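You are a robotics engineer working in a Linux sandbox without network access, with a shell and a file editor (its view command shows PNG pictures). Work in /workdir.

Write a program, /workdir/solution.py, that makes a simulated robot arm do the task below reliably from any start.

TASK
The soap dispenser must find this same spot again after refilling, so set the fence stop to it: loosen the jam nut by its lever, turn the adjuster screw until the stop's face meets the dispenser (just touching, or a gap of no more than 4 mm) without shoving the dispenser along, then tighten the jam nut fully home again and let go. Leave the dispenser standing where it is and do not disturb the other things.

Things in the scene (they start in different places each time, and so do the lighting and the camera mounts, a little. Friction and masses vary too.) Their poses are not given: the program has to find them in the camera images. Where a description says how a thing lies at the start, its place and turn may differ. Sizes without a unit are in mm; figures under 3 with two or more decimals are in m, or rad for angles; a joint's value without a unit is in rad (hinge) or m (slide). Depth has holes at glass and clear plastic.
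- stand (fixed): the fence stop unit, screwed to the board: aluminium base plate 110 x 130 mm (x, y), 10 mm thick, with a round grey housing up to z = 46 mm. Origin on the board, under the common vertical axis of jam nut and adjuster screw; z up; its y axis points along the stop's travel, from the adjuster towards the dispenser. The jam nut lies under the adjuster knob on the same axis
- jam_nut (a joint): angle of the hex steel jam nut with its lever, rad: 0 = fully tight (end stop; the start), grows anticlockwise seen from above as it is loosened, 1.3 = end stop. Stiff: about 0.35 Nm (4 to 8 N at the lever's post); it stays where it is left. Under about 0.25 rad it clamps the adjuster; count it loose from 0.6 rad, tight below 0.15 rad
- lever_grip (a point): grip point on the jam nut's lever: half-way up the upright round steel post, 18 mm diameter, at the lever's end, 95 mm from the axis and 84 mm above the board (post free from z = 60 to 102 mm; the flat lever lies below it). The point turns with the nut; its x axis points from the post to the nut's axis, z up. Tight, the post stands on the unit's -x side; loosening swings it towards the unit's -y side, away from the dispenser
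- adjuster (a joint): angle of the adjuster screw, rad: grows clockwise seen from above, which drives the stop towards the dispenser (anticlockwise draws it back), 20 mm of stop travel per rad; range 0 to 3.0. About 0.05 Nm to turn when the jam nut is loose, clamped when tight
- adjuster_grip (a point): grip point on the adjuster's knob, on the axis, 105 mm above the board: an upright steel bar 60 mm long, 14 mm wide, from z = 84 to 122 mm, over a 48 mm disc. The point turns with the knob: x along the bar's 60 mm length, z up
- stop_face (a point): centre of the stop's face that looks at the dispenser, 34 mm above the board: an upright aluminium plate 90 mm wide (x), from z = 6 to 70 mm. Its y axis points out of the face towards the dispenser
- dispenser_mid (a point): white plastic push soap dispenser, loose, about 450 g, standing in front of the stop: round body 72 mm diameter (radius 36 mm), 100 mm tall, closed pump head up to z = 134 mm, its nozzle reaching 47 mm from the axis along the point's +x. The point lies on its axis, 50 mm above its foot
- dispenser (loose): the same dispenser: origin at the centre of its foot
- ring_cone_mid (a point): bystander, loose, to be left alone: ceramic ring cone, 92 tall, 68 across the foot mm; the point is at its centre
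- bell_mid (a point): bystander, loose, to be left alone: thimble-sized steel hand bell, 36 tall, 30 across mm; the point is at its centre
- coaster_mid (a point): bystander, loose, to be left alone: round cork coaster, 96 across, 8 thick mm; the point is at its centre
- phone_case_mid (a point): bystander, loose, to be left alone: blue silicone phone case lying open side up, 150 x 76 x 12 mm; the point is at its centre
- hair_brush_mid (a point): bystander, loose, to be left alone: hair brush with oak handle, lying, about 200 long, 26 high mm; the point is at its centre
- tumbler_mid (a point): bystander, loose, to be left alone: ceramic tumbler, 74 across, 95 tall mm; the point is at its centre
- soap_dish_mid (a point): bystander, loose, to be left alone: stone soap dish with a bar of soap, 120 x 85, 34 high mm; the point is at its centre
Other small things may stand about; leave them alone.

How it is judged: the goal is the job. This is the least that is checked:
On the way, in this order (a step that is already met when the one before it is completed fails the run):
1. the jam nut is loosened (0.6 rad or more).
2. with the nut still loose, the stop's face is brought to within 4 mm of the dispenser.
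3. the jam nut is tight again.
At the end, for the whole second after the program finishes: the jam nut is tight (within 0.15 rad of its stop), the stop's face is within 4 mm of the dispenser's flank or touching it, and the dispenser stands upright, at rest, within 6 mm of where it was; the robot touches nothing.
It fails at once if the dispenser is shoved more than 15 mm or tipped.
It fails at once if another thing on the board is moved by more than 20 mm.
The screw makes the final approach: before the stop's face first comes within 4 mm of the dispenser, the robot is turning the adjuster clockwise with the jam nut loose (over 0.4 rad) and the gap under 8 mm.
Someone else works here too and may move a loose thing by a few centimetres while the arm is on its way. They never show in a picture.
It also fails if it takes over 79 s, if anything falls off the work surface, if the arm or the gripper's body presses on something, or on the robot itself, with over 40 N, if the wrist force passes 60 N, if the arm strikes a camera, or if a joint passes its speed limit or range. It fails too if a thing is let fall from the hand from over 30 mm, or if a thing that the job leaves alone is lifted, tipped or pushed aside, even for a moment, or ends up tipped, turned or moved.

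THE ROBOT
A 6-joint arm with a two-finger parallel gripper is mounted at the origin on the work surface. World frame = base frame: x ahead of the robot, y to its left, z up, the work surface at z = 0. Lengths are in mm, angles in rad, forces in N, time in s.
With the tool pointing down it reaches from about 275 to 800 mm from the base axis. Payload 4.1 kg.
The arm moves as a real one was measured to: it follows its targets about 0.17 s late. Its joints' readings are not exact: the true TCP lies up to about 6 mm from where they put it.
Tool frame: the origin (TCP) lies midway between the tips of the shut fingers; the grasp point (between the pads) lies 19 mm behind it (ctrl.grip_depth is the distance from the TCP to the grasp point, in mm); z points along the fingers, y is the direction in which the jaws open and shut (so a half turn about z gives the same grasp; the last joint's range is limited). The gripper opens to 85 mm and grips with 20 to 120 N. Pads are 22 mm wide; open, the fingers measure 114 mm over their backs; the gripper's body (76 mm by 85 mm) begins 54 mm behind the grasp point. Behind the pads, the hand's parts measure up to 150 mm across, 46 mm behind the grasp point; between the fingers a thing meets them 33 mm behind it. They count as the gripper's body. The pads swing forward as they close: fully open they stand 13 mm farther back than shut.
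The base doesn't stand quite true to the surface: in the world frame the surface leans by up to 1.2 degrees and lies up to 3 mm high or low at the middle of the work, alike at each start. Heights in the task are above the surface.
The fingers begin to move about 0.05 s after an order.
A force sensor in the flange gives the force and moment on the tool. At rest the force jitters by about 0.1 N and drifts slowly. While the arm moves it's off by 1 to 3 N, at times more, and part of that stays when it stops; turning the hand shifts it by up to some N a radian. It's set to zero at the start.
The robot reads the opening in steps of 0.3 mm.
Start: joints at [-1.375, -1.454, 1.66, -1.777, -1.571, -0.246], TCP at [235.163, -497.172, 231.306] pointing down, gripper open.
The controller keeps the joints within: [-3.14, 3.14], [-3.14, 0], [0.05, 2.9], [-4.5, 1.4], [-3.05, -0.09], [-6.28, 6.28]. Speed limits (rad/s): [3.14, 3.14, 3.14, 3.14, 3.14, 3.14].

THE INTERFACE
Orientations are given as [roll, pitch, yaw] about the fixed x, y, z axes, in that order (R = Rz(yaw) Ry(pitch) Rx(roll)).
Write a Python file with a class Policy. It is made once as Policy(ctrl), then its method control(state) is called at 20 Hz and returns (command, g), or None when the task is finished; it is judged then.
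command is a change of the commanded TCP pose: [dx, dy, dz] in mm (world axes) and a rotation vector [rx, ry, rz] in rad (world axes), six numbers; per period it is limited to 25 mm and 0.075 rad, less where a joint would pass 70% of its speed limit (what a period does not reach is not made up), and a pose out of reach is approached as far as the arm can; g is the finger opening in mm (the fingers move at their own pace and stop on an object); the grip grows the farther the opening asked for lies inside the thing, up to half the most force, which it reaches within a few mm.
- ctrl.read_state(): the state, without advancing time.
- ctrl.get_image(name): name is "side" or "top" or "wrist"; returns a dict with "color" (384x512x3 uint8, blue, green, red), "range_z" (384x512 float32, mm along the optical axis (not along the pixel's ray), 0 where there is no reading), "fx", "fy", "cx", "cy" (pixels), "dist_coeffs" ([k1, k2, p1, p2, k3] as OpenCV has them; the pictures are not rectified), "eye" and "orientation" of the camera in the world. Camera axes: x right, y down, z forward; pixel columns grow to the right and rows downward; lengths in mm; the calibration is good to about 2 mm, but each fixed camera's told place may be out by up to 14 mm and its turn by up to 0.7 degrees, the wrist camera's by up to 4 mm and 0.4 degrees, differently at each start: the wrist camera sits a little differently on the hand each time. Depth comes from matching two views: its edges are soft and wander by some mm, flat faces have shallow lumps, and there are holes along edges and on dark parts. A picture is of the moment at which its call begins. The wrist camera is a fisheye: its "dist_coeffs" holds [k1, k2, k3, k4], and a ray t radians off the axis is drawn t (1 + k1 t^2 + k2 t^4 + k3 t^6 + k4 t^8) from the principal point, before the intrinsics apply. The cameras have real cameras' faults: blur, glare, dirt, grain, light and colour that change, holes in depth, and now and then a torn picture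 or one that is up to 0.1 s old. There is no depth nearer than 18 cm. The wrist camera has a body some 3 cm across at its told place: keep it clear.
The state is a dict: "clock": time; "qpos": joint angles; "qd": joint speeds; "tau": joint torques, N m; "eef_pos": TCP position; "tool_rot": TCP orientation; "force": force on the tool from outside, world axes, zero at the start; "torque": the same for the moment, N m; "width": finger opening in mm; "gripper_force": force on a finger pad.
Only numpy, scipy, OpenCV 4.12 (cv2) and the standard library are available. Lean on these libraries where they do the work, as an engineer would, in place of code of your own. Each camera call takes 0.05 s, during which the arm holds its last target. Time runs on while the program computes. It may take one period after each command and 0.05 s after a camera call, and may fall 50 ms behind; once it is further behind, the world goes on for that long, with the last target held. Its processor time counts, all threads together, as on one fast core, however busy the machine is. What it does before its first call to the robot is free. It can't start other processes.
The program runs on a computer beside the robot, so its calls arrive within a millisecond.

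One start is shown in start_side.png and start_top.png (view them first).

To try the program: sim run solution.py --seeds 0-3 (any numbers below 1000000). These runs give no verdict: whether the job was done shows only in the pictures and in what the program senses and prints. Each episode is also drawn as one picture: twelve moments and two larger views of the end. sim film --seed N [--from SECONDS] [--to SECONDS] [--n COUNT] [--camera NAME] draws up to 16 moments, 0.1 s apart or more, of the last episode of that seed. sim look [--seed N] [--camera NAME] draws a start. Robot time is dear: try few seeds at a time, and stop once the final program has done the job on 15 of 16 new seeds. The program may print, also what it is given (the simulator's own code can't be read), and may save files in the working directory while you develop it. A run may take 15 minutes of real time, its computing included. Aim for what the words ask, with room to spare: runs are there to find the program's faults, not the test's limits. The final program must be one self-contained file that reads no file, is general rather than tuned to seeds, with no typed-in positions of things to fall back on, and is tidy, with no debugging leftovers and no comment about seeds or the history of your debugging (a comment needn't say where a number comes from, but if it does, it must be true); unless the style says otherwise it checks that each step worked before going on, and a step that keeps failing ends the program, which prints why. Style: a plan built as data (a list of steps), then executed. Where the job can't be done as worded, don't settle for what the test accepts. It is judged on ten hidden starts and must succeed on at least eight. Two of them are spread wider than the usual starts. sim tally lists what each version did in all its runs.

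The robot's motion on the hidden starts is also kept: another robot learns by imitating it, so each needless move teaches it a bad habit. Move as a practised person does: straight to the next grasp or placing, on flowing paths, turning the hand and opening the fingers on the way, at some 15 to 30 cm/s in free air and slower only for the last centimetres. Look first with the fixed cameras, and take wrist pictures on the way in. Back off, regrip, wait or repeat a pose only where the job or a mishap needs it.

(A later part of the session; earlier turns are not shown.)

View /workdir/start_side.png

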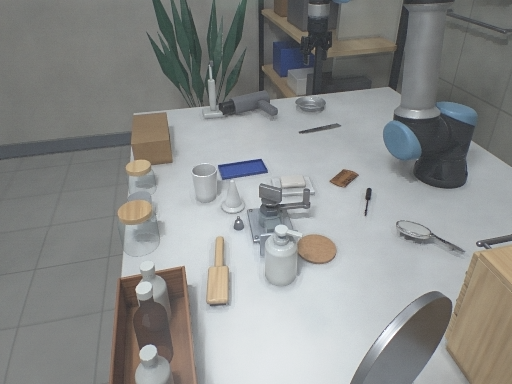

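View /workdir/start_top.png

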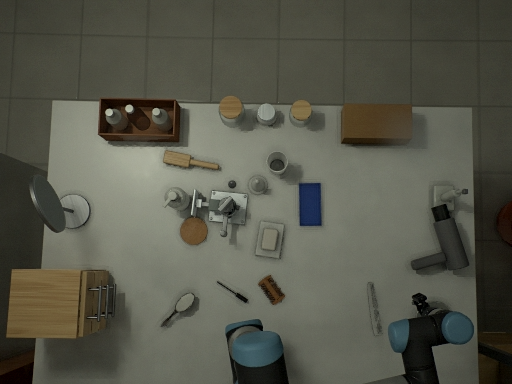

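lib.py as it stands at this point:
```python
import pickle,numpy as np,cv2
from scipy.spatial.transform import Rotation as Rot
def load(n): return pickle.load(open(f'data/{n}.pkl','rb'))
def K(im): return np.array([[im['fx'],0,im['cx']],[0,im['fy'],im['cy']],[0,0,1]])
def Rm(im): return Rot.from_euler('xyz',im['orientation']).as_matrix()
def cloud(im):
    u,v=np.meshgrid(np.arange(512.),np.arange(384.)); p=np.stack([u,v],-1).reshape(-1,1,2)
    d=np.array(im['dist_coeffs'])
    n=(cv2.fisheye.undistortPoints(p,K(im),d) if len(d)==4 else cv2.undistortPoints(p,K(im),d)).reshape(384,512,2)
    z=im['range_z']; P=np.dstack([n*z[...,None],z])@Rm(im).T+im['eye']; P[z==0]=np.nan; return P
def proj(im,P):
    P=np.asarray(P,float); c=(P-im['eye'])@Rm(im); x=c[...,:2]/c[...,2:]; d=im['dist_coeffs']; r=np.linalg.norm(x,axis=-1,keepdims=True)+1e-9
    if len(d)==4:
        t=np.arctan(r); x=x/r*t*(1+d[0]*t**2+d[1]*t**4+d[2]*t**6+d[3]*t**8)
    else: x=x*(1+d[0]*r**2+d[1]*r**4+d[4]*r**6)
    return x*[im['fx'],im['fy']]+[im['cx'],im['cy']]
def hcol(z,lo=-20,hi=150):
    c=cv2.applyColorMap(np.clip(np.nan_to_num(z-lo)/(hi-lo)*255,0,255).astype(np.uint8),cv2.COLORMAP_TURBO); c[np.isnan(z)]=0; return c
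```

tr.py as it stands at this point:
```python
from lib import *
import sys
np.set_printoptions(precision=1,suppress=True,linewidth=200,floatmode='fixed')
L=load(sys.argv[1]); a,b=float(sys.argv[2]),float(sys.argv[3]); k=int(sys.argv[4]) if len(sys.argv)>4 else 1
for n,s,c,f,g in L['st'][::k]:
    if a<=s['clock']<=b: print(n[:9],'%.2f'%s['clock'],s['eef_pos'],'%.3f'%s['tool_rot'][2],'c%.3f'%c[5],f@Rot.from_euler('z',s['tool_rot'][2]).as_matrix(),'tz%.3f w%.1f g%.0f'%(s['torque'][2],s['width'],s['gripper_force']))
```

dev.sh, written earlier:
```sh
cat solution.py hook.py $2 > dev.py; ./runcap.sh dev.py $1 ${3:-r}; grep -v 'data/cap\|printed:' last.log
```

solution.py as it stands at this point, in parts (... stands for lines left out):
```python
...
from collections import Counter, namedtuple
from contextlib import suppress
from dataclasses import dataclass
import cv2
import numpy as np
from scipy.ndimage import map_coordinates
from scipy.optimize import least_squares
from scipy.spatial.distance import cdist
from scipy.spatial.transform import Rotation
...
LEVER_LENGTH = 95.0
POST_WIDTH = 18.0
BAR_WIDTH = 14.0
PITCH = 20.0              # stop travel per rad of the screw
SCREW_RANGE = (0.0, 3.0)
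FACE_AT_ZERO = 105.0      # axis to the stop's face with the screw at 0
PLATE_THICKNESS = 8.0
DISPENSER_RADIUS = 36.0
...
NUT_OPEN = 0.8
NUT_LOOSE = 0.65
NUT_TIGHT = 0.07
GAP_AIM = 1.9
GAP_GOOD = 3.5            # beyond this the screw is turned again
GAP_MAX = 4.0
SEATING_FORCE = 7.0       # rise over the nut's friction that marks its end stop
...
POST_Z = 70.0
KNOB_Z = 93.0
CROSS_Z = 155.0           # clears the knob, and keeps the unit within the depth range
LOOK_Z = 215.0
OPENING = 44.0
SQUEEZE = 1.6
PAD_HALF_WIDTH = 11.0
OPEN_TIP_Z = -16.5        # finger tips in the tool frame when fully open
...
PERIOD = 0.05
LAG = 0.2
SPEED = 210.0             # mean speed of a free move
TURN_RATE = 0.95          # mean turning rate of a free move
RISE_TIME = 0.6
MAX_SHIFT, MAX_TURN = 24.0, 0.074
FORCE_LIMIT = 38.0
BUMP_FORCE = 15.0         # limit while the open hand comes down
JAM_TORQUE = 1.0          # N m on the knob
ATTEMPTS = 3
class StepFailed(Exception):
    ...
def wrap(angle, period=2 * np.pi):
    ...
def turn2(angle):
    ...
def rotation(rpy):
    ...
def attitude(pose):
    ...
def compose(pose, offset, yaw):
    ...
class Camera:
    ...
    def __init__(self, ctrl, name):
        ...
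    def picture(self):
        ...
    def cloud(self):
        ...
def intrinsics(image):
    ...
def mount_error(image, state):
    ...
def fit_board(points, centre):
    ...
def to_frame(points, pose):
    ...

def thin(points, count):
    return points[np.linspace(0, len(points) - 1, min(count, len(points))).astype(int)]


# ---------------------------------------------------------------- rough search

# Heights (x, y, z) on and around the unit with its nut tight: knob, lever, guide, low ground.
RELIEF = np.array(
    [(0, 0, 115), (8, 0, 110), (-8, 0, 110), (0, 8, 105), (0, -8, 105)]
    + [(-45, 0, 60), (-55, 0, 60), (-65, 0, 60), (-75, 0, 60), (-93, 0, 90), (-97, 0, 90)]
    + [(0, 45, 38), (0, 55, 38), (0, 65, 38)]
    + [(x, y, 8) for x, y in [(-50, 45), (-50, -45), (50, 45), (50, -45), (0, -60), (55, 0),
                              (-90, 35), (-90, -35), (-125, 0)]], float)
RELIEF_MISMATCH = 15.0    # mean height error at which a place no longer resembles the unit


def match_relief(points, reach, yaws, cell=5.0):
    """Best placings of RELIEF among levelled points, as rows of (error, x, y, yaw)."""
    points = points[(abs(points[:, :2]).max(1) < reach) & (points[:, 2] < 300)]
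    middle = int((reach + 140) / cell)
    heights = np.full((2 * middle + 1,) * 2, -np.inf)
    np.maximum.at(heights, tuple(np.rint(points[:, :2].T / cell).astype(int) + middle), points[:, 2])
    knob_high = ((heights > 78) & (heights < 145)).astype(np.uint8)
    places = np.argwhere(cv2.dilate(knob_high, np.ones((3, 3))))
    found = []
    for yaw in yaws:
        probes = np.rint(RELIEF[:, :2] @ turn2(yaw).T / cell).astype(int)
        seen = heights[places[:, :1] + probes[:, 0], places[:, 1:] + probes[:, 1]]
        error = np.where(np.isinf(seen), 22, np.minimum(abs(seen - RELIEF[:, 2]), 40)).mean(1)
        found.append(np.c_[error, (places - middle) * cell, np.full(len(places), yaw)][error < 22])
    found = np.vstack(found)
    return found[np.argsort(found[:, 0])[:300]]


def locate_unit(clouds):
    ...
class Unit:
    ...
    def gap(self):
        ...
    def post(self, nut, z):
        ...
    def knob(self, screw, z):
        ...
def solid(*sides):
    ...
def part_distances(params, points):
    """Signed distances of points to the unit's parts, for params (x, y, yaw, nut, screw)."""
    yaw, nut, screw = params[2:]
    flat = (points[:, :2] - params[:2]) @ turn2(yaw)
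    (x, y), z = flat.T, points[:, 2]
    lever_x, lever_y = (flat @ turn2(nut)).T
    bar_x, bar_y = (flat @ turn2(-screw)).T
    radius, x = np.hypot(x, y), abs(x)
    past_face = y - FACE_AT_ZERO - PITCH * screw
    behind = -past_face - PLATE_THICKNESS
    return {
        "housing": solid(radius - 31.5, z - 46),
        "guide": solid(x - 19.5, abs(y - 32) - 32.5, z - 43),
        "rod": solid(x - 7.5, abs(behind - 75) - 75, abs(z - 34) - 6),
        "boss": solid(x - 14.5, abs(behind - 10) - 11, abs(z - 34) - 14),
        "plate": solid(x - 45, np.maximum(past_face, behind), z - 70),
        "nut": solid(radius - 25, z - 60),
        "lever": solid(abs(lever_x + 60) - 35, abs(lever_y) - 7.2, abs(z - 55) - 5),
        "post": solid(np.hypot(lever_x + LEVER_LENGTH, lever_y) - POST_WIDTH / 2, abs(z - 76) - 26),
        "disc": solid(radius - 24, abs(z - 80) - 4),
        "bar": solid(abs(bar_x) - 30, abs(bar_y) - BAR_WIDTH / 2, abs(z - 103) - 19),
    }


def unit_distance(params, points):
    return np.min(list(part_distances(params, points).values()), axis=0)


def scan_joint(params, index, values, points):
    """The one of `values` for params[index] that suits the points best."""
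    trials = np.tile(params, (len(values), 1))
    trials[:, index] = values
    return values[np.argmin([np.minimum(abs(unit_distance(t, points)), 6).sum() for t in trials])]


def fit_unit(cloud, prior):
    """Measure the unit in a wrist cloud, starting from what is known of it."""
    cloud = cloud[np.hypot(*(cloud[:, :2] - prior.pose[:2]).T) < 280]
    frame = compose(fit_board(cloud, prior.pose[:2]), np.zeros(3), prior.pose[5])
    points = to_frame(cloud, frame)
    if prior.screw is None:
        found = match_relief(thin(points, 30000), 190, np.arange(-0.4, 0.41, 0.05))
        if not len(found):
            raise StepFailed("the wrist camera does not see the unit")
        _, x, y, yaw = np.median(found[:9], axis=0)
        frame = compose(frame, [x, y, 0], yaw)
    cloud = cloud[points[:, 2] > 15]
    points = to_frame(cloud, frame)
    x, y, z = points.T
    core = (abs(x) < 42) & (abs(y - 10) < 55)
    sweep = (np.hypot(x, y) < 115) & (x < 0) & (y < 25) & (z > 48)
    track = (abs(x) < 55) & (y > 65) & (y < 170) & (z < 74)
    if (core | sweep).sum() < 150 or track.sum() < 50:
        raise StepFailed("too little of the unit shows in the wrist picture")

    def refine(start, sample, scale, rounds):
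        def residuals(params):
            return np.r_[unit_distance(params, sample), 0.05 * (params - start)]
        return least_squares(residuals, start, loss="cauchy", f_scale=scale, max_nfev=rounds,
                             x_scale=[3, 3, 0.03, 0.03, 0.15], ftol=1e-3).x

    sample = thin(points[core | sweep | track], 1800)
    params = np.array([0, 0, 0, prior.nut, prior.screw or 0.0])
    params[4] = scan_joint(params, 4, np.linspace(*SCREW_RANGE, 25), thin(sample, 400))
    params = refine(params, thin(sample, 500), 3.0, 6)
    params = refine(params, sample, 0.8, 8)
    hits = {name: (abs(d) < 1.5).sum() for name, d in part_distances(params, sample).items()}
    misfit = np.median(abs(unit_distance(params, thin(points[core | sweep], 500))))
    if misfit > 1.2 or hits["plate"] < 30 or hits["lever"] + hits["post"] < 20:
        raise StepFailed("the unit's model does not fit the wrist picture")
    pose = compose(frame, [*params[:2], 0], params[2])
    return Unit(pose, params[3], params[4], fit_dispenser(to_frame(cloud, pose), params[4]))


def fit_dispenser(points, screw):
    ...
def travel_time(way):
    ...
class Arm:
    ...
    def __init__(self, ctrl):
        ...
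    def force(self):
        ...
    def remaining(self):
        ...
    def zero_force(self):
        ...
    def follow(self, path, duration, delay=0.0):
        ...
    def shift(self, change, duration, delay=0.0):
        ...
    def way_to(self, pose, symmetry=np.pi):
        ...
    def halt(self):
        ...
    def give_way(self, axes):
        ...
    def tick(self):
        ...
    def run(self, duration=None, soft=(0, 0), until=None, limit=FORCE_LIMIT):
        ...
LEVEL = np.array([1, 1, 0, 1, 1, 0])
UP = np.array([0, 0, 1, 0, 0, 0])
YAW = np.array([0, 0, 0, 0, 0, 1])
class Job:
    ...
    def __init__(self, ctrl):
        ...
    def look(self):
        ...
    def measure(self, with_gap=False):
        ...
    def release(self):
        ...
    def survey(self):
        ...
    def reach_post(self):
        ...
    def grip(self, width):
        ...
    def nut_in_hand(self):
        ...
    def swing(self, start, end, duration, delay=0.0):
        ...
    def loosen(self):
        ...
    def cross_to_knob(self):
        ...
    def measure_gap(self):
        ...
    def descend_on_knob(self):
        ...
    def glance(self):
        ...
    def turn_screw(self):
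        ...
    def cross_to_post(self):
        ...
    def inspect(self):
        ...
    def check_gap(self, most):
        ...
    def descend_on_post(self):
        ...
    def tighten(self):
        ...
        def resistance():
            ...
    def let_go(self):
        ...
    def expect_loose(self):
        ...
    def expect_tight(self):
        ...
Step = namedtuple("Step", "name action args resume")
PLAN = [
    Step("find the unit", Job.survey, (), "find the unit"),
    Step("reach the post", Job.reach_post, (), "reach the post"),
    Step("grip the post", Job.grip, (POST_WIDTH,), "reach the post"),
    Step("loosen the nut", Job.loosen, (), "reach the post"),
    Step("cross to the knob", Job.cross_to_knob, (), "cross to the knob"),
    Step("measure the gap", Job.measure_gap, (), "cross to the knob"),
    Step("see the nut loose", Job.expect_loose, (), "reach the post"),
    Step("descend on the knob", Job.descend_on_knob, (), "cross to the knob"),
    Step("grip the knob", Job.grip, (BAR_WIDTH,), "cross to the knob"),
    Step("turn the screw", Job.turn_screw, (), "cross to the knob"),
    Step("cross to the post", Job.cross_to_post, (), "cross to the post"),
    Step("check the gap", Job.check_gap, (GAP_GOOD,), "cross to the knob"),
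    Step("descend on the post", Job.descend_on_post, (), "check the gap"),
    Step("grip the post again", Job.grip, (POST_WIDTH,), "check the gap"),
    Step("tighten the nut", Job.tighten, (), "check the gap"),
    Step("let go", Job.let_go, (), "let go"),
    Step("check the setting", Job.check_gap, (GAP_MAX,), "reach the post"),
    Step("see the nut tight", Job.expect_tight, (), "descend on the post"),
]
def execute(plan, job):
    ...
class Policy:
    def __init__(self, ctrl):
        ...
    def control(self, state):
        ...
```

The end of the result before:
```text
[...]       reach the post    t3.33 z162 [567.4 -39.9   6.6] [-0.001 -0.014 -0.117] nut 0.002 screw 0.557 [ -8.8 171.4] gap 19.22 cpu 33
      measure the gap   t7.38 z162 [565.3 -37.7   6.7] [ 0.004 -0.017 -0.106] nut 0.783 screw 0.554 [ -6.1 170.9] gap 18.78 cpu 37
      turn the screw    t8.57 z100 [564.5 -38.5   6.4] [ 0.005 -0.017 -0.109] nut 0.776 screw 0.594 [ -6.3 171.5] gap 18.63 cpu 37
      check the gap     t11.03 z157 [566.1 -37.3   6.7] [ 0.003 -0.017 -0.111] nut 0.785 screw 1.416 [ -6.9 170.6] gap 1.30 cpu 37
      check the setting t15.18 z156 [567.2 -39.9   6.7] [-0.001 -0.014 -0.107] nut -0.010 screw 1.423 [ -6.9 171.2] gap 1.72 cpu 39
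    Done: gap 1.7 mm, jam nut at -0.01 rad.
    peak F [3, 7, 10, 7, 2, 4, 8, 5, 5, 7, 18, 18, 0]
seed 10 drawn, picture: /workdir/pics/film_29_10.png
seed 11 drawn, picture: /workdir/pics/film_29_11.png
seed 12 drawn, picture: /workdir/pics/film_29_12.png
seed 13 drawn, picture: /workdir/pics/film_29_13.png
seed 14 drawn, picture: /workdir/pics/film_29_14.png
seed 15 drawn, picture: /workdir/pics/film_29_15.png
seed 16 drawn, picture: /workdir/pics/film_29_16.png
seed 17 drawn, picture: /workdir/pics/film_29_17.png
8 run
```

```bash
cd /workdir; cat > stress.py <<'E'
from lib import load,hcol
from solution import *
from scipy.ndimage import gaussian_filter
import copy
rng=np.random.default_rng(0)
class C:
    def get_image(s,n): return s.im
c=C(); cams={n:Camera(c,n) for n in('top','side','wrist')}
def holes(im,f,sg):
    im=dict(im); n=gaussian_filter(rng.normal(size=(384,512)),sg); im['range_z']=np.where(n<np.quantile(n,f),0,im['range_z']); return im
def cl(n,im): c.im=im; return cams[n].cloud()
res=Counter(); tiles=[]
for s in range(10,18):
    L=load(f'r_{s}'); H=[]
    for k,st,u,m,name in L['looks']:
        im=L['im'][k][1]; e=rotation(st['tool_rot'])@m; P=cl('wrist',im)-e; ref=fit_unit(P,Unit(**copy.deepcopy(u)))
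        if u['screw'] is None: truth=ref.pose
        p=to_frame(P,ref.pose); p=p[(abs(p[:,:2]).max(1)<298)]; h=np.full((240,240),-99.); np.maximum.at(h,tuple((p[:,:2].T/2.5+120).astype(int)),p[:,2]); h[h<-90]=np.nan; H.append(h)
        for t in range(12):
            U=Unit(**copy.deepcopy(u))
            if U.screw is None: U.pose=ref.pose+rng.uniform(-1,1,6)*[40,40,0,0,0,.3]; name='first'
            else: U.pose=U.pose+rng.uniform(-1,1,6)*[7,7,0,0,0,.09]
            try:
                v=fit_unit(cl('wrist',holes(im,.3,5))-e,U)
                r='ok'
                if v.dispenser is None: r='nodisp'
                elif abs(v.gap-ref.gap)>1.2: r='BADgap'
                if np.linalg.norm((v.pose-ref.pose)[:3])>2.5 or abs(v.screw-ref.screw)>.12 or abs(v.nut-ref.nut)>.05: r='BADpose'
                if 'BAD' in r: print(s,name,(v.pose-ref.pose).round(2),round(v.screw-ref.screw,2),round(v.nut-ref.nut,2),v.dispenser is not None and round(v.gap-ref.gap,1))
            except StepFailed as x: r='fail'
            res[name,r]+=1
    for t in range(6):
        try:
            p=locate_unit([cl(n,holes(im,.25,6)) for n,im in L['im'][1:3]]); res['coarse',np.linalg.norm((p-truth)[:2])<50 and abs(wrap(p[5]-truth[5]))<.35]+=1
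        except StepFailed: res['coarse','fail']+=1
    tiles.append(np.hstack([hcol(H[2],-5,40),hcol(H[-1]-H[2],-10,10)]))
for k in sorted(res,key=str): print(k,res[k])
A=np.vstack([np.hstack(tiles[:4]),np.hstack(tiles[4:])]); B=np.full((400,1920,3),255,np.uint8)
t=np.array([x[1]['clock'] for x in L['st']]); p=np.array([x[1]['eef_pos'] for x in L['st']]); y=np.unwrap([x[1]['tool_rot'][2] for x in L['st']]); w=np.array([x[1]['width'] for x in L['st']])
B[::100]=200;B[:,::120]=200
for v,col in((np.linalg.norm(np.gradient(p,t,axis=0),axis=1),(0,0,255)),(abs(np.gradient(y,t))*200,(255,0,0)),(p[:,2],(0,150,0)),(w,(0,0,0))): cv2.polylines(B,[np.c_[t*120,399-v].astype(np.int32)],False,col,2)
cv2.imwrite('a.png',np.vstack([A,B]))
E
OMP_NUM_THREADS=1 python3 stress.py
```

View /workdir/a.png

```text
11 turn the screw [ 0.11  0.25 -0.03  0.    0.    0.  ] -0.41 0.0 7.8
12 first [-0.39 -2.18 -0.    0.    0.   -0.  ] -0.28 -0.03 7.5
12 reach the post [-0.82 -2.36 -0.06 -0.    0.   -0.01] -0.26 -0.02 7.6
12 turn the screw [ 0.05  0.27 -0.01  0.    0.   -0.  ] -0.41 0.01 7.9
13 first [-1.23  0.73 -0.    0.   -0.   -0.1 ] -0.27 0.1 3.1
13 reach the post [-0.63  0.52 -0.03  0.    0.   -0.06] -0.3 0.06 4.9
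13 turn the screw [-0.11 -0.38  0.03 -0.   -0.    0.  ] -0.38 -0.0 8.0
13 turn the screw [-0.09 -0.12  0.05 -0.   -0.   -0.  ] -0.39 0.0 8.0
13 check the gap [ 0.01 -0.88  0.04 -0.    0.    0.  ] -0.35 -0.01 7.8
14 reach the post [-0.1   0.33  0.04 -0.    0.    0.01] -0.41 -0.01 7.8
14 turn the screw [ 0.1   0.67 -0.01 -0.    0.   -0.  ] -0.43 0.01 8.0
14 turn the screw [ 0.22  0.32 -0.01 -0.   -0.   -0.01] -0.41 0.01 8.0
14 check the setting [-0.21  1.75 -0.02  0.    0.    0.  ] -0.49 0.01 7.8
15 first [-0.61 -1.94 -0.06 -0.    0.    0.  ] -0.28 -0.03 7.7
15 turn the screw [ 0.03  0.09  0.01  0.    0.   -0.  ] -0.4 0.0 7.9
15 turn the screw [-0.09 -0.14 -0.01  0.    0.    0.  ] 1.02 -0.01 -20.1
16 reach the post [-0.92 -3.13 -0.05 -0.    0.   -0.  ] -0.23 -0.04 7.7
16 turn the screw [ 0.03 -0.06  0.01  0.   -0.   -0.  ] -0.39 -0.01 7.9
16 turn the screw [ 0.04  0.37 -0.03  0.    0.   -0.  ] -0.41 0.0 7.8
17 turn the screw [-0.    0.46  0.02 -0.   -0.   -0.  ] -0.42 0.0 7.9
17 turn the screw [ 0.03  0.32  0.02 -0.    0.    0.  ] -0.42 0.0 8.2
17 turn the screw [ 0.23  0.54 -0.03  0.    0.    0.  ] -0.43 -0.0 8.1
17 turn the screw [ 0.24  0.17  0.01 -0.    0.    0.  ] -0.41 -0.0 8.0
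17 turn the screw [ 0.28  0.3   0.02 -0.   -0.    0.  ] -0.41 -0.0 7.9
('check the gap', 'BADpose') 1
('check the gap', 'fail') 2
('check the gap', 'nodisp') 1
('check the gap', 'ok') 92
('check the setting', 'BADpose') 1
('check the setting', 'ok') 95
('coarse', np.False_) 3
('coarse', np.True_) 45
('first', 'BADpose') 3
('first', 'ok') 93
('measure the gap', 'ok') 96
('reach the post', 'BADpose') 4
('reach the post', 'ok') 188
('turn the screw', 'BADpose') 15
('turn the screw', 'ok') 81
```

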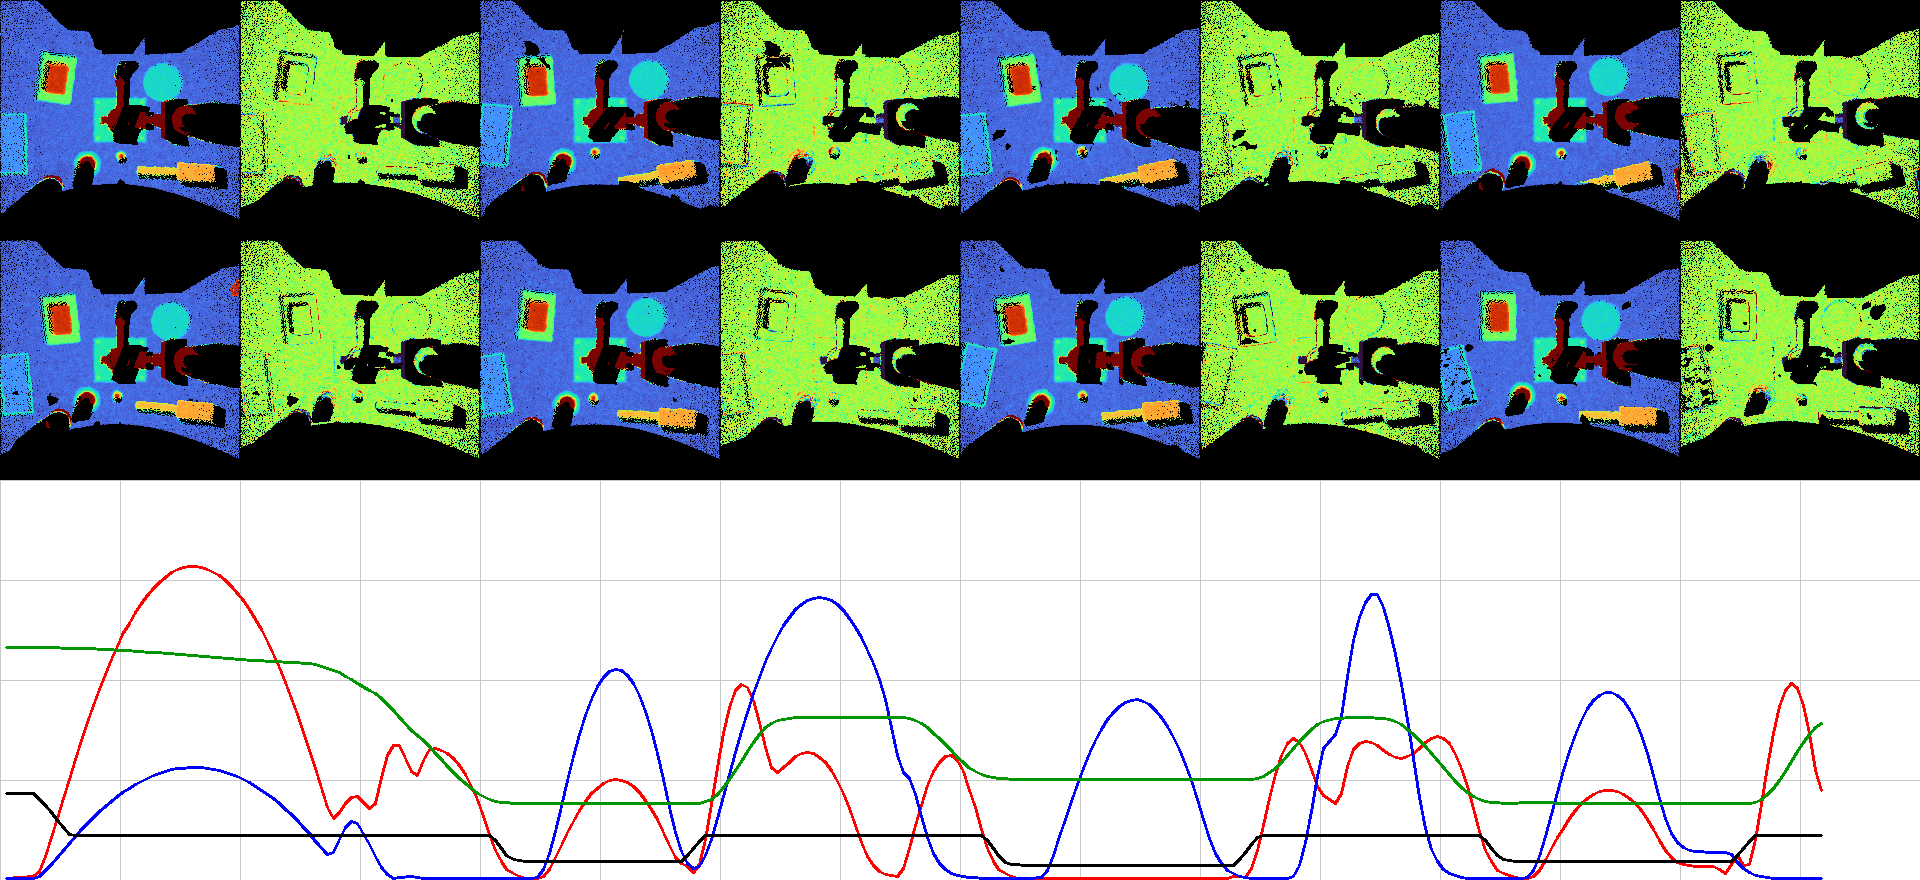

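```bash
cd /workdir; python3 - <<'E'
s=open('solution.py').read()
def rep(a,b):
    global s
    assert s.count(a)==1,a
    s=s.replace(a,b)
rep('''        "plate": solid(x - 45, np.maximum(past_face, behind), z - 70),
''','''        # Only the plate's back and top edge: its face is never turned to the wrist camera.
        "plate": np.minimum(solid(x - 45, abs(behind), z - 70),
                            solid(x - 45, np.maximum(past_face, behind), abs(z - 70))),
''')
rep('''    params[4] = scan_joint(params, 4, np.linspace(*SCREW_RANGE, 25), thin(sample, 400))
    params = refine(params, thin(sample, 500), 3.0, 6)
''','''    for scale in (4.0, 2.0):
        params[4] = scan_screw(params, thin(sample, 400))
        params = refine(params, thin(sample, 500), scale, 5)
''')
i=s.index("def scan_joint"); j=s.index("def fit_unit")
s=s[:i]+'''def scan_screw(params, points):
    """The screw angle that suits the points best, with the other params held."""
    return min(np.linspace(*SCREW_RANGE, 25), key=lambda screw: (
        np.minimum(abs(unit_distance(np.r_[params[:4], screw], points)), 6).sum()))


'''+s[j:]
rep('"""Signed distances of points to the unit\'s parts,','"""Distances of points to the unit\'s parts,')
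open('solution.py','w').write(s)
E
OMP_NUM_THREADS=1 python3 stress.py
cat > stress2.py <<'E'
from lib import load
import numpy as np
from scipy.ndimage import gaussian_filter
src=open('solution.py').read()
for pen in(22,18,15):
    G={'__name__':'__main__'}; exec(src.replace("np.isinf(seen), 22","np.isinf(seen), %d"%pen),G)
    class C:
        def get_image(s,n): return s.im
    c=C(); cams={n:G['Camera'](c,n) for n in('top','side')}; rng=np.random.default_rng(1)
    def cl(n,im,f):
        im=dict(im); z=gaussian_filter(rng.normal(size=(384,512)),6); im['range_z']=np.where(z<np.quantile(z,f),0,im['range_z']); c.im=im; return cams[n].cloud()
    out={}
    for s in range(18):
        I=[(n,load(f's_{s}')[n][0]) for n in cams] if s<12 else load(f'r_{s}')['im'][1:3]
        ref=G['locate_unit']([cl(n,im,0) for n,im in I])
        for f in(.1,.25):
            for t in range(6):
                try: p=G['locate_unit']([cl(n,im,f) for n,im in I]); ok=np.linalg.norm((p-ref)[:2])<50 and abs(p[5]-ref[5])<.35
                except Exception as e: ok=False;p=ref*0
                out[f]=out.get(f,0)+(not ok)
                if not ok and pen==22: print(s,f,p.round(1),ref.round(1))
    print(pen,out)
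E
OMP_NUM_THREADS=1 python3 stress2.py
```

```text
('check the gap', 'fail') 2
('check the gap', 'nodisp') 1
('check the gap', 'ok') 93
('check the setting', 'ok') 96
('coarse', np.False_) 3
('coarse', np.True_) 45
('first', 'ok') 96
('measure the gap', 'ok') 96
('reach the post', 'ok') 192
('turn the screw', 'ok') 96
1 0.25 [580.    0.    0.    0.    0.    1.2] [5.575e+02 2.500e+00 0.000e+00 0.000e+00 0.000e+00 4.000e-01]
1 0.25 [470.  165.    0.    0.    0.   -2.3] [5.575e+02 2.500e+00 0.000e+00 0.000e+00 0.000e+00 4.000e-01]
3 0.25 [535.  155.    0.    0.    0.   -2.3] [5.60e+02 1.25e+01 0.00e+00 0.00e+00 0.00e+00 1.00e-01]
4 0.25 [545.  225.    0.    0.    0.   -2.7] [ 5.275e+02  5.250e+01  0.000e+00  0.000e+00  0.000e+00 -3.000e-01]
12 0.25 [635.  100.    0.    0.    0.   -2.8] [ 6.025e+02 -7.250e+01  0.000e+00  0.000e+00  0.000e+00 -2.000e-01]
13 0.25 [665.  210.    0.    0.    0.   -2.7] [ 6.325e+02  3.250e+01  0.000e+00  0.000e+00  0.000e+00 -2.000e-01]
15 0.1 [575.  185.    0.    0.    0.    1.1] [ 5.20e+02  3.25e+01  0.00e+00  0.00e+00  0.00e+00 -2.00e-01]
15 0.25 [562.5 172.5   0.    0.    0.   -3. ] [ 5.20e+02  3.25e+01  0.00e+00  0.00e+00  0.00e+00 -2.00e-01]
22 {0.1: 1, 0.25: 7}
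18 {0.1: 1, 0.25: 6}
15 {0.1: 2, 0.25: 14}
```

```bash
cd /workdir; python3 - <<'E'
s=open('solution.py').read()
i=s.index("# Heights (x, y, z) on and around"); j=s.index("RELIEF_MISMATCH =")
s=s[:i]+'''# Heights (x, y, z) in the unit's frame with the nut tight: knob, lever, guide, dispenser and
# the low ground between them.
RELIEF = np.array(
    [(0, 0, 115), (8, 0, 110), (-8, 0, 110), (0, 8, 105), (0, -8, 105)]
    + [(x, 0, 60) for x in (-42, -49, -56, -63, -70, -77)] + [(-92, 0, 90), (-97, 0, 90)]
    + [(0, y, 38) for y in (45, 55, 65, 75)]
    + [(0, 175, 120), (-15, 175, 105), (15, 175, 105), (0, 190, 105)]
    + [(x, y, 8) for x, y in [(-50, 45), (-50, -45), (50, 45), (50, -45), (0, -60), (55, 0),
                              (-90, 35), (-90, -35), (-125, 0)]], float)
'''+s[j:]
open('solution.py','w').write(s)
E
sed -i 's/for pen in(22,18,15)/for pen in(22,18)/' stress2.py
OMP_NUM_THREADS=1 python3 stress2.py & OMP_NUM_THREADS=1 python3 stress.py & wait
python3 - <<'E'
from lib import load
from solution import *
import solution
np.set_printoptions(precision=2,suppress=True)
class C:
    def get_image(s,n): return s.im[n]
c=C(); cams=[Camera(c,n) for n in('top','side')]
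m=solution.match_relief; E=[]
def mm(*a): r=m(*a); E.append(r[0,0].round(1)); return r
solution.match_relief=mm
for s in range(18):
    c.im={n:load(f's_{s}')[n][0] for n in('top','side')} if s<12 else dict(load(f'r_{s}')['im'][1:3]); print(s,locate_unit([k.cloud() for k in cams])[[0,1,5]],*E[-2:])
E
```

```bash
cd /workdir; python3 tr.py r_11 12.4 14.6 2; sed -n '/^class Job/,$p' solution.py
```

```text
Traceback (most recent call last):
  File "/workdir/stress.py", line 16, in <module>
    im=L['im'][k][1]; e=rotation(st['tool_rot'])@m; P=cl('wrist',im)-e; ref=fit_unit(P,Unit(**copy.deepcopy(u)))
                                                                            ~~~~~~~~^^^^^^^^^^^^^^^^^^^^^^^^^^^^
  File "/workdir/solution.py", line 286, in fit_unit
    found = match_relief(thin(points, 30000), 190, np.arange(-0.4, 0.41, 0.05))
  File "/workdir/solution.py", line 189, in match_relief
    seen = heights[places[:, :1] + probes[:, 0], places[:, 1:] + probes[:, 1]]
           ~~~~~~~^^^^^^^^^^^^^^^^^^^^^^^^^^^^^^^^^^^^^^^^^^^^^^^^^^^^^^^^^^^^
IndexError: index 133 is out of bounds for axis 1 with size 133
Traceback (most recent call last):
  File "/workdir/stress2.py", line 15, in <module>
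    ref=G['locate_unit']([cl(n,im,0) for n,im in I])
  File "<string>", line 203, in locate_unit
  File "<string>", line 189, in match_relief
IndexError: index 417 is out of bounds for axis 0 with size 417
Traceback (most recent call last):
  File "<stdin>", line 12, in <module>
  File "/workdir/solution.py", line 203, in locate_unit
    guesses.append(match_relief(points, 900, np.arange(-np.pi, np.pi, 0.1)))
                   ~~~~~~~~~~~~^^^^^^^^^^^^^^^^^^^^^^^^^^^^^^^^^^^^^^^^^^^^
  File "<stdin>", line 9, in mm
  File "/workdir/solution.py", line 189, in match_relief
    seen = heights[places[:, :1] + probes[:, 0], places[:, 1:] + probes[:, 1]]
           ~~~~~~~^^^^^^^^^^^^^^^^^^^^^^^^^^^^^^^^^^^^^^^^^^^^^^^^^^^^^^^^^^^^
IndexError: index 417 is out of bounds for axis 0 with size 417
```

```text
grip the  12.41 [478.7 -96.2  69.6] 0.375 c0.375 [-1.1 -3.7  3.8] tz-0.039 w18.1 g2
tighten t 12.51 [478.7 -96.2  69.6] 0.375 c0.371 [-4.5 -1.1  9.2] tz-0.062 w17.2 g37
tighten t 12.61 [478.7 -96.2  69.6] 0.374 c0.341 [-3.8 -2.5  8.5] tz-0.050 w17.2 g37
tighten t 12.71 [478.4 -95.4  69.6] 0.363 c0.285 [-3.3 -3.8  7.3] tz0.014 w17.2 g37
tighten t 12.81 [477.4 -92.7  69.6] 0.332 c0.212 [-4.9 -3.3  9.3] tz0.033 w17.2 g37
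tighten t 12.91 [475.8 -88.0  69.5] 0.280 c0.126 [-8.4 -2.8 10.3] tz0.057 w17.2 g37
tighten t 13.01 [474.1 -81.6  69.5] 0.210 c0.034 [-10.1  -3.3  13.3] tz0.052 w17.2 g37
tighten t 13.11 [472.7 -73.8  69.5] 0.128 c-0.058 [-12.1  -3.9  15.5] tz0.085 w17.2 g38
tighten t 13.21 [472.0 -65.4  69.6] 0.039 c-0.146 [-12.7  -4.2  17.1] tz0.053 w17.2 g38
tighten t 13.31 [471.9 -56.8  69.6] -0.051 c-0.225 [-10.3  -3.9  16.7] tz0.055 w17.2 g38
tighten t 13.41 [472.5 -48.6  69.6] -0.137 c-0.287 [-9.5 -4.3 15.9] tz0.062 w17.2 g38
tighten t 13.51 [473.7 -41.4  69.7] -0.213 c-0.327 [-7.9 -6.4 15.2] tz0.064 w17.2 g38
tighten t 13.61 [474.9 -35.7  69.7] -0.274 c-0.342 [-5.1 -6.3 13.0] tz0.067 w17.2 g37
tighten t 13.71 [475.9 -32.2  69.8] -0.313 c-0.354 [-1.2 -6.5 10.3] tz0.100 w17.2 g37
tighten t 13.81 [476.5 -30.2  69.8] -0.336 c-0.366 [-1.4 -6.4 10.4] tz0.110 w17.2 g37
tighten t 13.91 [477.0 -28.8  69.8] -0.352 c-0.379 [ 0.4 -6.2 10.1] tz0.127 w17.2 g37
tighten t 14.01 [477.4 -27.6  69.8] -0.365 c-0.393 [-0.6 -6.2 11.0] tz0.131 w17.2 g37
tighten t 14.11 [477.8 -26.4  69.8] -0.379 c-0.406 [-1.0 -6.7 11.6] tz0.132 w17.2 g37
tighten t 14.21 [478.3 -25.2  69.8] -0.392 c-0.419 [-1.6 -6.6 11.9] tz0.150 w17.2 g37
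let go 14.31 [478.6 -24.5  69.8] -0.405 c-0.425 [ -3.1 -15.6  13.2] tz0.274 w17.2 g38
let go 14.41 [478.9 -23.2  69.6] -0.417 c-0.425 [-1.0 -1.5  0.2] tz0.004 w23.1 g0
let go 14.51 [478.9 -22.0  69.4] -0.422 c-0.425 [-0.3 -1.8 -0.1] tz0.002 w38.1 g0
class Job:
    """The actions that the plan is made of. Each checks its result or raises StepFailed."""

    def __init__(self, ctrl):
        self.ctrl = ctrl
        self.arm = Arm(ctrl)
        self.fixed = [Camera(ctrl, "top"), Camera(ctrl, "side")]
        self.wrist = Camera(ctrl, "wrist")
        self.mount = mount_error(self.wrist.picture(), self.arm.state)
        self.unit = None

    def look(self):
        error = rotation(self.arm.state["tool_rot"]) @ self.mount
        return fit_unit(self.wrist.cloud() - error, self.unit)

    def measure(self, with_gap=False):
        """Measure while the arm moves on, taking another picture if one is of no use."""
        for _ in range(ATTEMPTS):
            try:
                seen = self.look()
                if seen.dispenser is not None or not with_gap:
                    return seen
                reason = "the dispenser is not seen in front of the stop"
            except StepFailed as failure:
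                reason = str(failure)
            yield self.arm.tick()
        raise StepFailed(reason)

    def release(self):
        """Open the fingers and start upwards as soon as they are free."""
        arm = self.arm
        arm.halt()
        free = min(arm.state["width"] + 5, OPENING - 2)
        arm.opening = OPENING
        if not (yield from arm.run(1.5, until=lambda: arm.state["width"] > free, limit=np.inf)):
            raise StepFailed("the fingers do not open")
        arm.shift(UP * max(self.unit.pose[2] + CROSS_Z - arm.goal[2], 0), RISE_TIME)

    def survey(self):
        self.unit = Unit(locate_unit([camera.cloud() for camera in self.fixed]))

    def reach_post(self):
        """Fly to the lever's post, correcting the aim from wrist pictures on the way down."""
        arm = self.arm
        arm.opening = OPENING
        way = arm.way_to(self.unit.post(self.unit.nut, LOOK_Z), 2 * np.pi)
        duration = max(travel_time(way), 0.6)
        arm.shift(way, duration)
        yield from arm.run(duration - 0.3)
        arm.shift(UP * (CROSS_Z - LOOK_Z), 0.9)
        board_z = -np.inf
        for wait, height, blend in ((0.2, CROSS_Z, 0.35), (0.3, POST_Z, 1.0), (0.3, POST_Z, 0.5)):
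            yield from arm.run(wait)
            self.unit = yield from self.measure()
            # On the way down a late picture can only put the board too low.
            board_z = self.unit.pose[2] = max(board_z, self.unit.pose[2])
            way = arm.way_to(self.unit.post(self.unit.nut, height))
            arm.shift(way * (LEVEL + YAW), 0.35)
            arm.shift(way * UP, blend)
        arm.zero_force()
        yield from arm.run(limit=BUMP_FORCE)

    def grip(self, width):
        """Close on a part that is fixed in place, gently at the end, letting it centre the hand."""
        arm = self.arm
        arm.opening = width + 2
        yield from arm.run(1.0, until=lambda: arm.state["width"] < width + 14)
        arm.zero_force()
        for opening in np.linspace(width + 1, width - SQUEEZE, 4):
            arm.opening = opening
            yield from arm.run(PERIOD, soft=(1, 1))
        held = yield from arm.run(1.0, soft=(1, 1), until=lambda: (
            arm.state["gripper_force"] > 5 and abs(arm.state["width"] - width) < 3))
        if not held:
            raise StepFailed(f"no hold with the fingers at {arm.state['width']:.1f} mm")

    def nut_in_hand(self):
        x, y, _ = to_frame(self.arm.state["eef_pos"], self.unit.pose)
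        return np.arctan2(-y, -x)

    def swing(self, start, end, duration, delay=0.0):
        unit = self.unit
        self.arm.follow(lambda s: unit.post(start + s * (end - start), POST_Z), duration, delay)

    def loosen(self):
        self.swing(self.unit.nut, NUT_OPEN, 1.1)
        try:
            yield from self.arm.run(self.arm.remaining + LAG / 2, soft=(1, 0))
        finally:
            self.unit.nut = self.nut_in_hand()
        self.expect_loose()

    def cross_to_knob(self):
        """Hop over the knob, facing so that the screw's turn takes the camera to the dispenser."""
        arm = self.arm
        yield from self.release()
        way = arm.way_to(self.unit.knob(self.unit.screw, CROSS_Z), 2 * np.pi)
        duration = max(travel_time(way), 1.3)
        arm.shift(way * YAW, duration)
        arm.shift(way * (LEVEL + UP), duration - 0.8, delay=0.3)
        yield from arm.run(duration - 0.25)

    def measure_gap(self):
        """Look again just before the screw is turned, since the dispenser may have been moved."""
        unit = self.unit
        seen = yield from self.measure(with_gap=True)
        if unit.dispenser is not None and np.linalg.norm(seen.dispenser - unit.dispenser) < 3:
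            seen.dispenser = (seen.dispenser + unit.dispenser) / 2
        else:
            yield self.arm.tick()
            seen = yield from self.measure(with_gap=True)
        unit.nut, unit.screw, unit.dispenser = seen.nut, seen.screw, seen.dispenser
        # Seen from opposite sides, what is left of the camera's mounting error cancels.
        unit.pose += LEVEL * (seen.pose - unit.pose) / 2

    def descend_on_knob(self):
        arm = self.arm
        arm.shift(arm.way_to(self.unit.knob(self.unit.screw, KNOB_Z)), 0.7)
        arm.zero_force()
        yield from arm.run(limit=BUMP_FORCE)

    def glance(self):
        """From the knob only the dispenser's foot shows: enough to tell if it has been moved."""
        with suppress(StepFailed):
            place = self.look().dispenser
            if place is not None and np.linalg.norm(place - self.unit.dispenser) > 5:
                self.unit.dispenser = place

    def turn_screw(self):
        arm, unit = self.arm, self.unit
        self.glance()
        room = SCREW_RANGE[1] - unit.screw
        if unit.gap - PITCH * room > GAP_GOOD:
            raise StepFailed("the dispenser stands beyond the stop's travel")
        turn = min((unit.gap - GAP_AIM) / PITCH, room)
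        start_yaw, start_torque = arm.state["tool_rot"][2], arm.state["torque"][2]
        arm.shift(-turn * YAW, 0.5 + abs(turn) / TURN_RATE)
        try:
            jammed = yield from arm.run(arm.remaining + LAG, soft=(1, 1), until=lambda: (
                abs(arm.state["torque"][2] - start_torque) > JAM_TORQUE))
        finally:
            unit.screw += wrap(start_yaw - arm.state["tool_rot"][2])
        if jammed:
            raise StepFailed("the screw will not turn")

    def cross_to_post(self):
        arm = self.arm
        yield from self.release()
        way = arm.way_to(self.unit.post(self.unit.nut, CROSS_Z), 2 * np.pi)
        arm.shift(way, max(travel_time(way), 0.8), delay=0.4)
        yield from arm.run(RISE_TIME + LAG / 2)

    def inspect(self):
        """Update the joint angles and, if it is in view, the dispenser's place."""
        seen = yield from self.measure()
        self.unit.nut, self.unit.screw = seen.nut, seen.screw
        if seen.dispenser is not None:
            self.unit.dispenser = seen.dispenser

    def check_gap(self, most):
        """Fails only if two pictures in a row show the gap too wide."""
        yield from self.inspect()
        if self.unit.gap > most:
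            yield self.arm.tick()
            yield from self.inspect()
        if self.unit.gap > most:
            raise StepFailed(f"a gap of {self.unit.gap:.1f} mm is left")

    def descend_on_post(self):
        arm = self.arm
        way = arm.way_to(self.unit.post(self.unit.nut, POST_Z))
        arm.shift(way * (LEVEL + YAW), max(travel_time(way), 0.35))
        arm.shift(way * UP, 0.85, delay=arm.remaining - 0.35)
        arm.zero_force()
        yield from arm.run(limit=BUMP_FORCE)

    def tighten(self):
        """Swing the lever back and ease it on until its end stop is felt."""
        arm = self.arm

        def resistance():
            return arm.force[:2] @ turn2(self.unit.pose[5] + self.nut_in_hand()) @ [0, -1]

        self.swing(self.unit.nut, 0.08, 1.1)
        self.swing(0.08, -0.08, 1.8, delay=0.6)
        try:
            friction = []
            for command in arm.run(1.0, soft=(1, 0)):
                yield command
                friction.append(resistance())
            seated = np.median(friction[-10:]) + SEATING_FORCE
            home = yield from arm.run(1.4 + LAG, soft=(1, 0), until=lambda: (
                resistance() > seated and self.nut_in_hand() < NUT_TIGHT))
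        finally:
            self.unit.nut = max(self.nut_in_hand(), 0)
        if not home:
            raise StepFailed("the nut's end stop was not felt")

    def let_go(self):
        yield from self.release()
        yield from self.arm.run(RISE_TIME + LAG / 2, limit=np.inf)
        self.arm.zero_force()

    def expect_loose(self):
        if self.unit.nut < NUT_LOOSE:
            raise StepFailed(f"the nut is only at {self.unit.nut:.2f} rad")

    def expect_tight(self):
        if self.unit.nut > NUT_TIGHT:
            raise StepFailed(f"the nut stands {self.unit.nut:.2f} rad short of home")


# `resume` names the step from which the plan is taken up again if this one fails.
Step = namedtuple("Step", "name action args resume")

PLAN = [
    Step("find the unit", Job.survey, (), "find the unit"),
    Step("reach the post", Job.reach_post, (), "reach the post"),
    Step("grip the post", Job.grip, (POST_WIDTH,), "reach the post"),
    Step("loosen the nut", Job.loosen, (), "reach the post"),
    Step("cross to the knob", Job.cross_to_knob, (), "cross to the knob"),
    Step("measure the gap", Job.measure_gap, (), "cross to the knob"),
    Step("see the nut loose", Job.expect_loose, (), "reach the post"),
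    Step("descend on the knob", Job.descend_on_knob, (), "cross to the knob"),
    Step("grip the knob", Job.grip, (BAR_WIDTH,), "cross to the knob"),
    Step("turn the screw", Job.turn_screw, (), "cross to the knob"),
    Step("cross to the post", Job.cross_to_post, (), "cross to the post"),
    Step("check the gap", Job.check_gap, (GAP_GOOD,), "cross to the knob"),
    Step("descend on the post", Job.descend_on_post, (), "check the gap"),
    Step("grip the post again", Job.grip, (POST_WIDTH,), "check the gap"),
    Step("tighten the nut", Job.tighten, (), "check the gap"),
    Step("let go", Job.let_go, (), "let go"),
    Step("check the setting", Job.check_gap, (GAP_MAX,), "reach the post"),
    Step("see the nut tight", Job.expect_tight, (), "descend on the post"),
]


def execute(plan, job):
    """Run the plan, yielding the robot's commands; give up on a step that keeps failing."""
    names = [step.name for step in plan]
    failures = Counter()
    index = 0
    while index < len(plan):
        step = plan[index]
        try:
            yield from step.action(job, *step.args) or ()
            index += 1
            continue
        except StepFailed as failure:
            print(f"'{step.name}' failed: {failure}")
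        failures[step.name] += 1
        index = names.index(step.resume)
        if job.unit is not None:
            try:
                yield from job.let_go()
            except StepFailed as failure:
                print(f"Giving up: {failure}.")
                return
        if failures[step.name] == ATTEMPTS:
            print(f"Giving up: '{step.name}' failed {ATTEMPTS} times.")
            return
    print(f"Done: gap {job.unit.gap:.1f} mm, jam nut at {job.unit.nut:.2f} rad.")


class Policy:
    def __init__(self, ctrl):
        self.job = Job(ctrl)
        self.commands = execute(PLAN, self.job)

    def control(self, state):
        self.job.arm.state = state
        return next(self.commands, None)
```

```bash
cd /workdir; python3 - <<'E'
s=open('solution.py').read()
def rep(a,b):
    global s
    assert s.count(a)==1,a
    s=s.replace(a,b)
rep("middle = int((reach + 140) / cell)","middle = int((reach + np.hypot(*RELIEF[:, :2].T).max()) / cell) + 3")
rep("match_relief(thin(points, 30000), 190,","match_relief(thin(points, 40000), 260,")
rep("NUT_OPEN, 1.1)","NUT_OPEN, 1.25)")
rep("0.08, 1.1)","0.08, 1.25)")
rep("1.8, delay=0.6)","1.8, delay=0.7)")
rep("arm.run(1.0, soft=(1, 0))","arm.run(1.1, soft=(1, 0))")
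rep("arm.run(1.4 + LAG,","arm.run(arm.remaining + LAG,")
open('solution.py','w').write(s)
E
export OMP_NUM_THREADS=1; python3 stress2.py & python3 stress.py & wait
python3 - <<'E'
from lib import load
from solution import *
import solution
np.set_printoptions(precision=2,suppress=True)
class C:
    def get_image(s,n): return s.im[n]
c=C(); cams=[Camera(c,n) for n in('top','side')]
m=solution.match_relief; E=[]
def mm(*a): r=m(*a); E.append(r[0,0].round(1)); return r
solution.match_relief=mm
for s in range(18):
    c.im={n:load(f's_{s}')[n][0] for n in('top','side')} if s<12 else dict(load(f'r_{s}')['im'][1:3]); print(s,locate_unit([k.cloud() for k in cams])[[0,1,5]],*E[-2:])
E
```

```text
('check the gap', 'fail') 2
('check the gap', 'nodisp') 1
('check the gap', 'ok') 93
('check the setting', 'ok') 96
('coarse', 'fail') 1
('coarse', np.False_) 1
('coarse', np.True_) 46
('first', 'ok') 96
('measure the gap', 'ok') 96
('reach the post', 'ok') 192
('turn the screw', 'ok') 96
4 0.25 [ 0.  0.  0.  0.  0. -0.] [ 5.25e+02  6.25e+01  0.00e+00  0.00e+00  0.00e+00 -2.00e-01]
13 0.25 [660.  220.    0.    0.    0.   -2.9] [ 6.375e+02  3.750e+01  0.000e+00  0.000e+00  0.000e+00 -2.000e-01]
22 {0.1: 0, 0.25: 2}
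18 {0.1: 0, 0.25: 2}
0 [525.   -42.5   -0.39] 8.9 11.4
1 [560.     2.5    0.36] 9.0 11.7
2 [527.5   47.5   -0.34] 7.8 10.8
3 [560.    12.5    0.16] 7.7 10.0
4 [525.    62.5   -0.19] 9.3 11.8
5 [615.    17.5   -0.14] 8.5 11.1
6 [512.5  -92.5   -0.19] 8.5 11.1
7 [557.5  132.5   -0.19] 8.9 8.3
8 [532.5  110.     0.26] 7.4 10.5
9 [520.   -77.5    0.21] 8.9 11.9
10 [612.5   25.    -0.29] 7.9 10.5
11 [565.   -57.5   -0.34] 8.4 11.7
12 [600.   -72.5   -0.24] 7.2 11.4
13 [637.5   37.5   -0.19] 7.3 11.7
14 [520.     0.     0.26] 11.1 10.6
15 [520.    27.5   -0.34] 8.6 10.6
16 [580.   -77.5   -0.09] 7.3 12.4
17 [555.   -35.    -0.14] 6.9 10.5
```

```bash
cd /workdir; sed -i 's/^RELIEF_MISMATCH = 15.0/RELIEF_MISMATCH = 18.0/' solution.py; grep -n "^RELIEF_MISMATCH\|1.25" solution.py
cat > fault.py <<'E'
F=Counter()
_g=Job.glance
def _gl(s):
    _g(s); F['g']+=1
    if F['g']<=2: s.unit.dispenser=s.unit.dispenser-[0,14 if F['g']==1 else 7]
Job.glance=_gl
_in=Job.inspect
def _ins(s):
    if F['g']==2 and CUR[0]=='check the gap': return
    yield from _in(s)
Job.inspect=_ins
E
sh dev.sh 18 fault.py f
```

```text
175:RELIEF_MISMATCH = 18.0    # mean height error at which a place no longer resembles the unit
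511:        self.swing(self.unit.nut, NUT_OPEN, 1.25)
609:        self.swing(self.unit.nut, 0.08, 1.25)
seed 18: ran (34.96 s, 0.16 s of it while the program computed)
  peaks (forces smoothed over 0.04 s; joint_speed as a share of its limit): {'wrist_N': 18.68, 'joint_speed': 0.4}
    coarse [592.5   -62.5     0.      0.      0.     -0.342] mount [-4.001  1.153  0.   ] t 0.05
      reach the post    t2.68 z214 [595.8 -77.7   7.3] [ 0.002 -0.015 -0.33 ] nut -0.021 screw 0.418 [ 12.3 173.1] gap 23.72 cpu 56
      reach the post    t3.03 z196 [596.1 -77.2   7.2] [ 0.002 -0.015 -0.332] nut -0.008 screw 0.389 [ 12.1 172.6] gap 23.83 cpu 45
      reach the post    t3.38 z162 [595.9 -77.    7. ] [ 0.002 -0.015 -0.34 ] nut 0.001 screw 0.383 [ 10.9 172.7] gap 24.07 cpu 46
      measure the gap   t7.78 z162 [593.2 -75.2   7.1] [ 0.002 -0.015 -0.334] nut 0.786 screw 0.392 [ 11.8 173. ] gap 24.14 cpu 51
      turn the screw    t8.98 z100 [592.9 -75.6   6.9] [ 0.002 -0.015 -0.334] nut 0.777 screw 0.414 [ 12.  173.2] gap 23.91 cpu 48
      check the gap     t10.98 z158 [593.4 -75.    7. ] [ 0.002 -0.015 -0.334] nut 0.786 screw 0.807 [ 12. 173.] gap 15.85 cpu 51
      check the gap     t11.08 z161 [593.4 -75.    7. ] [ 0.002 -0.015 -0.339] nut 0.796 screw 0.811 [ 11.1 172.9] gap 15.67 cpu 50
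    'check the gap' failed: a gap of 15.7 mm is left
      measure the gap   t12.98 z162 [593.4 -75.    7.1] [ 0.002 -0.015 -0.34 ] nut 0.794 screw 0.810 [ 10.9 173.1] gap 15.86 cpu 51
      turn the screw    t14.18 z101 [593.4 -75.1   6.9] [ 0.002 -0.015 -0.337] nut 0.784 screw 0.808 [ 12.2 173.3] gap 16.12 cpu 47
      check the setting t20.58 z156 [595.9 -76.8   7.1] [ 0.002 -0.014 -0.339] nut 0.006 screw 1.128 [ 10.9 172.3] gap 8.77 cpu 50
      check the setting t20.68 z160 [595.8 -77.5   7.1] [ 0.002 -0.014 -0.334] nut -0.011 screw 1.166 [ 12.1 173. ] gap 8.66 cpu 56
    'check the setting' failed: a gap of 8.7 mm is left
      reach the post    t21.98 z196 [596.2 -77.6   7.2] [ 0.002 -0.014 -0.324] nut -0.018 screw 1.167 [ 13.1 172.4] gap 8.10 cpu 48
      reach the post    t22.33 z198 [596.1 -77.8   7.1] [ 0.002 -0.014 -0.33 ] nut -0.014 screw 1.176 [ 11.9 173.5] gap 8.97 cpu 57
      reach the post    t22.68 z162 [595.8 -77.5   7. ] [ 0.002 -0.014 -0.335] nut -0.009 screw 1.160 [ 12.1 173.4] gap 9.21 cpu 55
      measure the gap   t26.28 z162 [594.6 -74.9   7.1] [ 0.002 -0.015 -0.341] nut 0.799 screw 1.167 [ 10.8 173. ] gap 8.69 cpu 54
      turn the screw    t27.48 z101 [594.3 -74.9   6.9] [ 0.002 -0.015 -0.338] nut 0.797 screw 1.174 None cpu 48
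      check the gap     t29.38 z158 [594.9 -75.    6.9] [ 0.002 -0.014 -0.333] nut 0.788 screw 1.511 [ 11.8 172.7] gap 1.46 cpu 48
      check the setting t33.53 z156 [595.4 -77.5   7.1] [ 0.002 -0.015 -0.336] nut -0.010 screw 1.525 [ 11.7 173.3] gap 1.77 cpu 55
    Done: gap 1.8 mm, jam nut at -0.01 rad.
    peak F [4, 8, 12, 7, 3, 12, 13, 6, 3, 5, 8, 15, 20, 2, 0]
seed 18 drawn, picture: /workdir/pics/film_30_18.png
1 run
```

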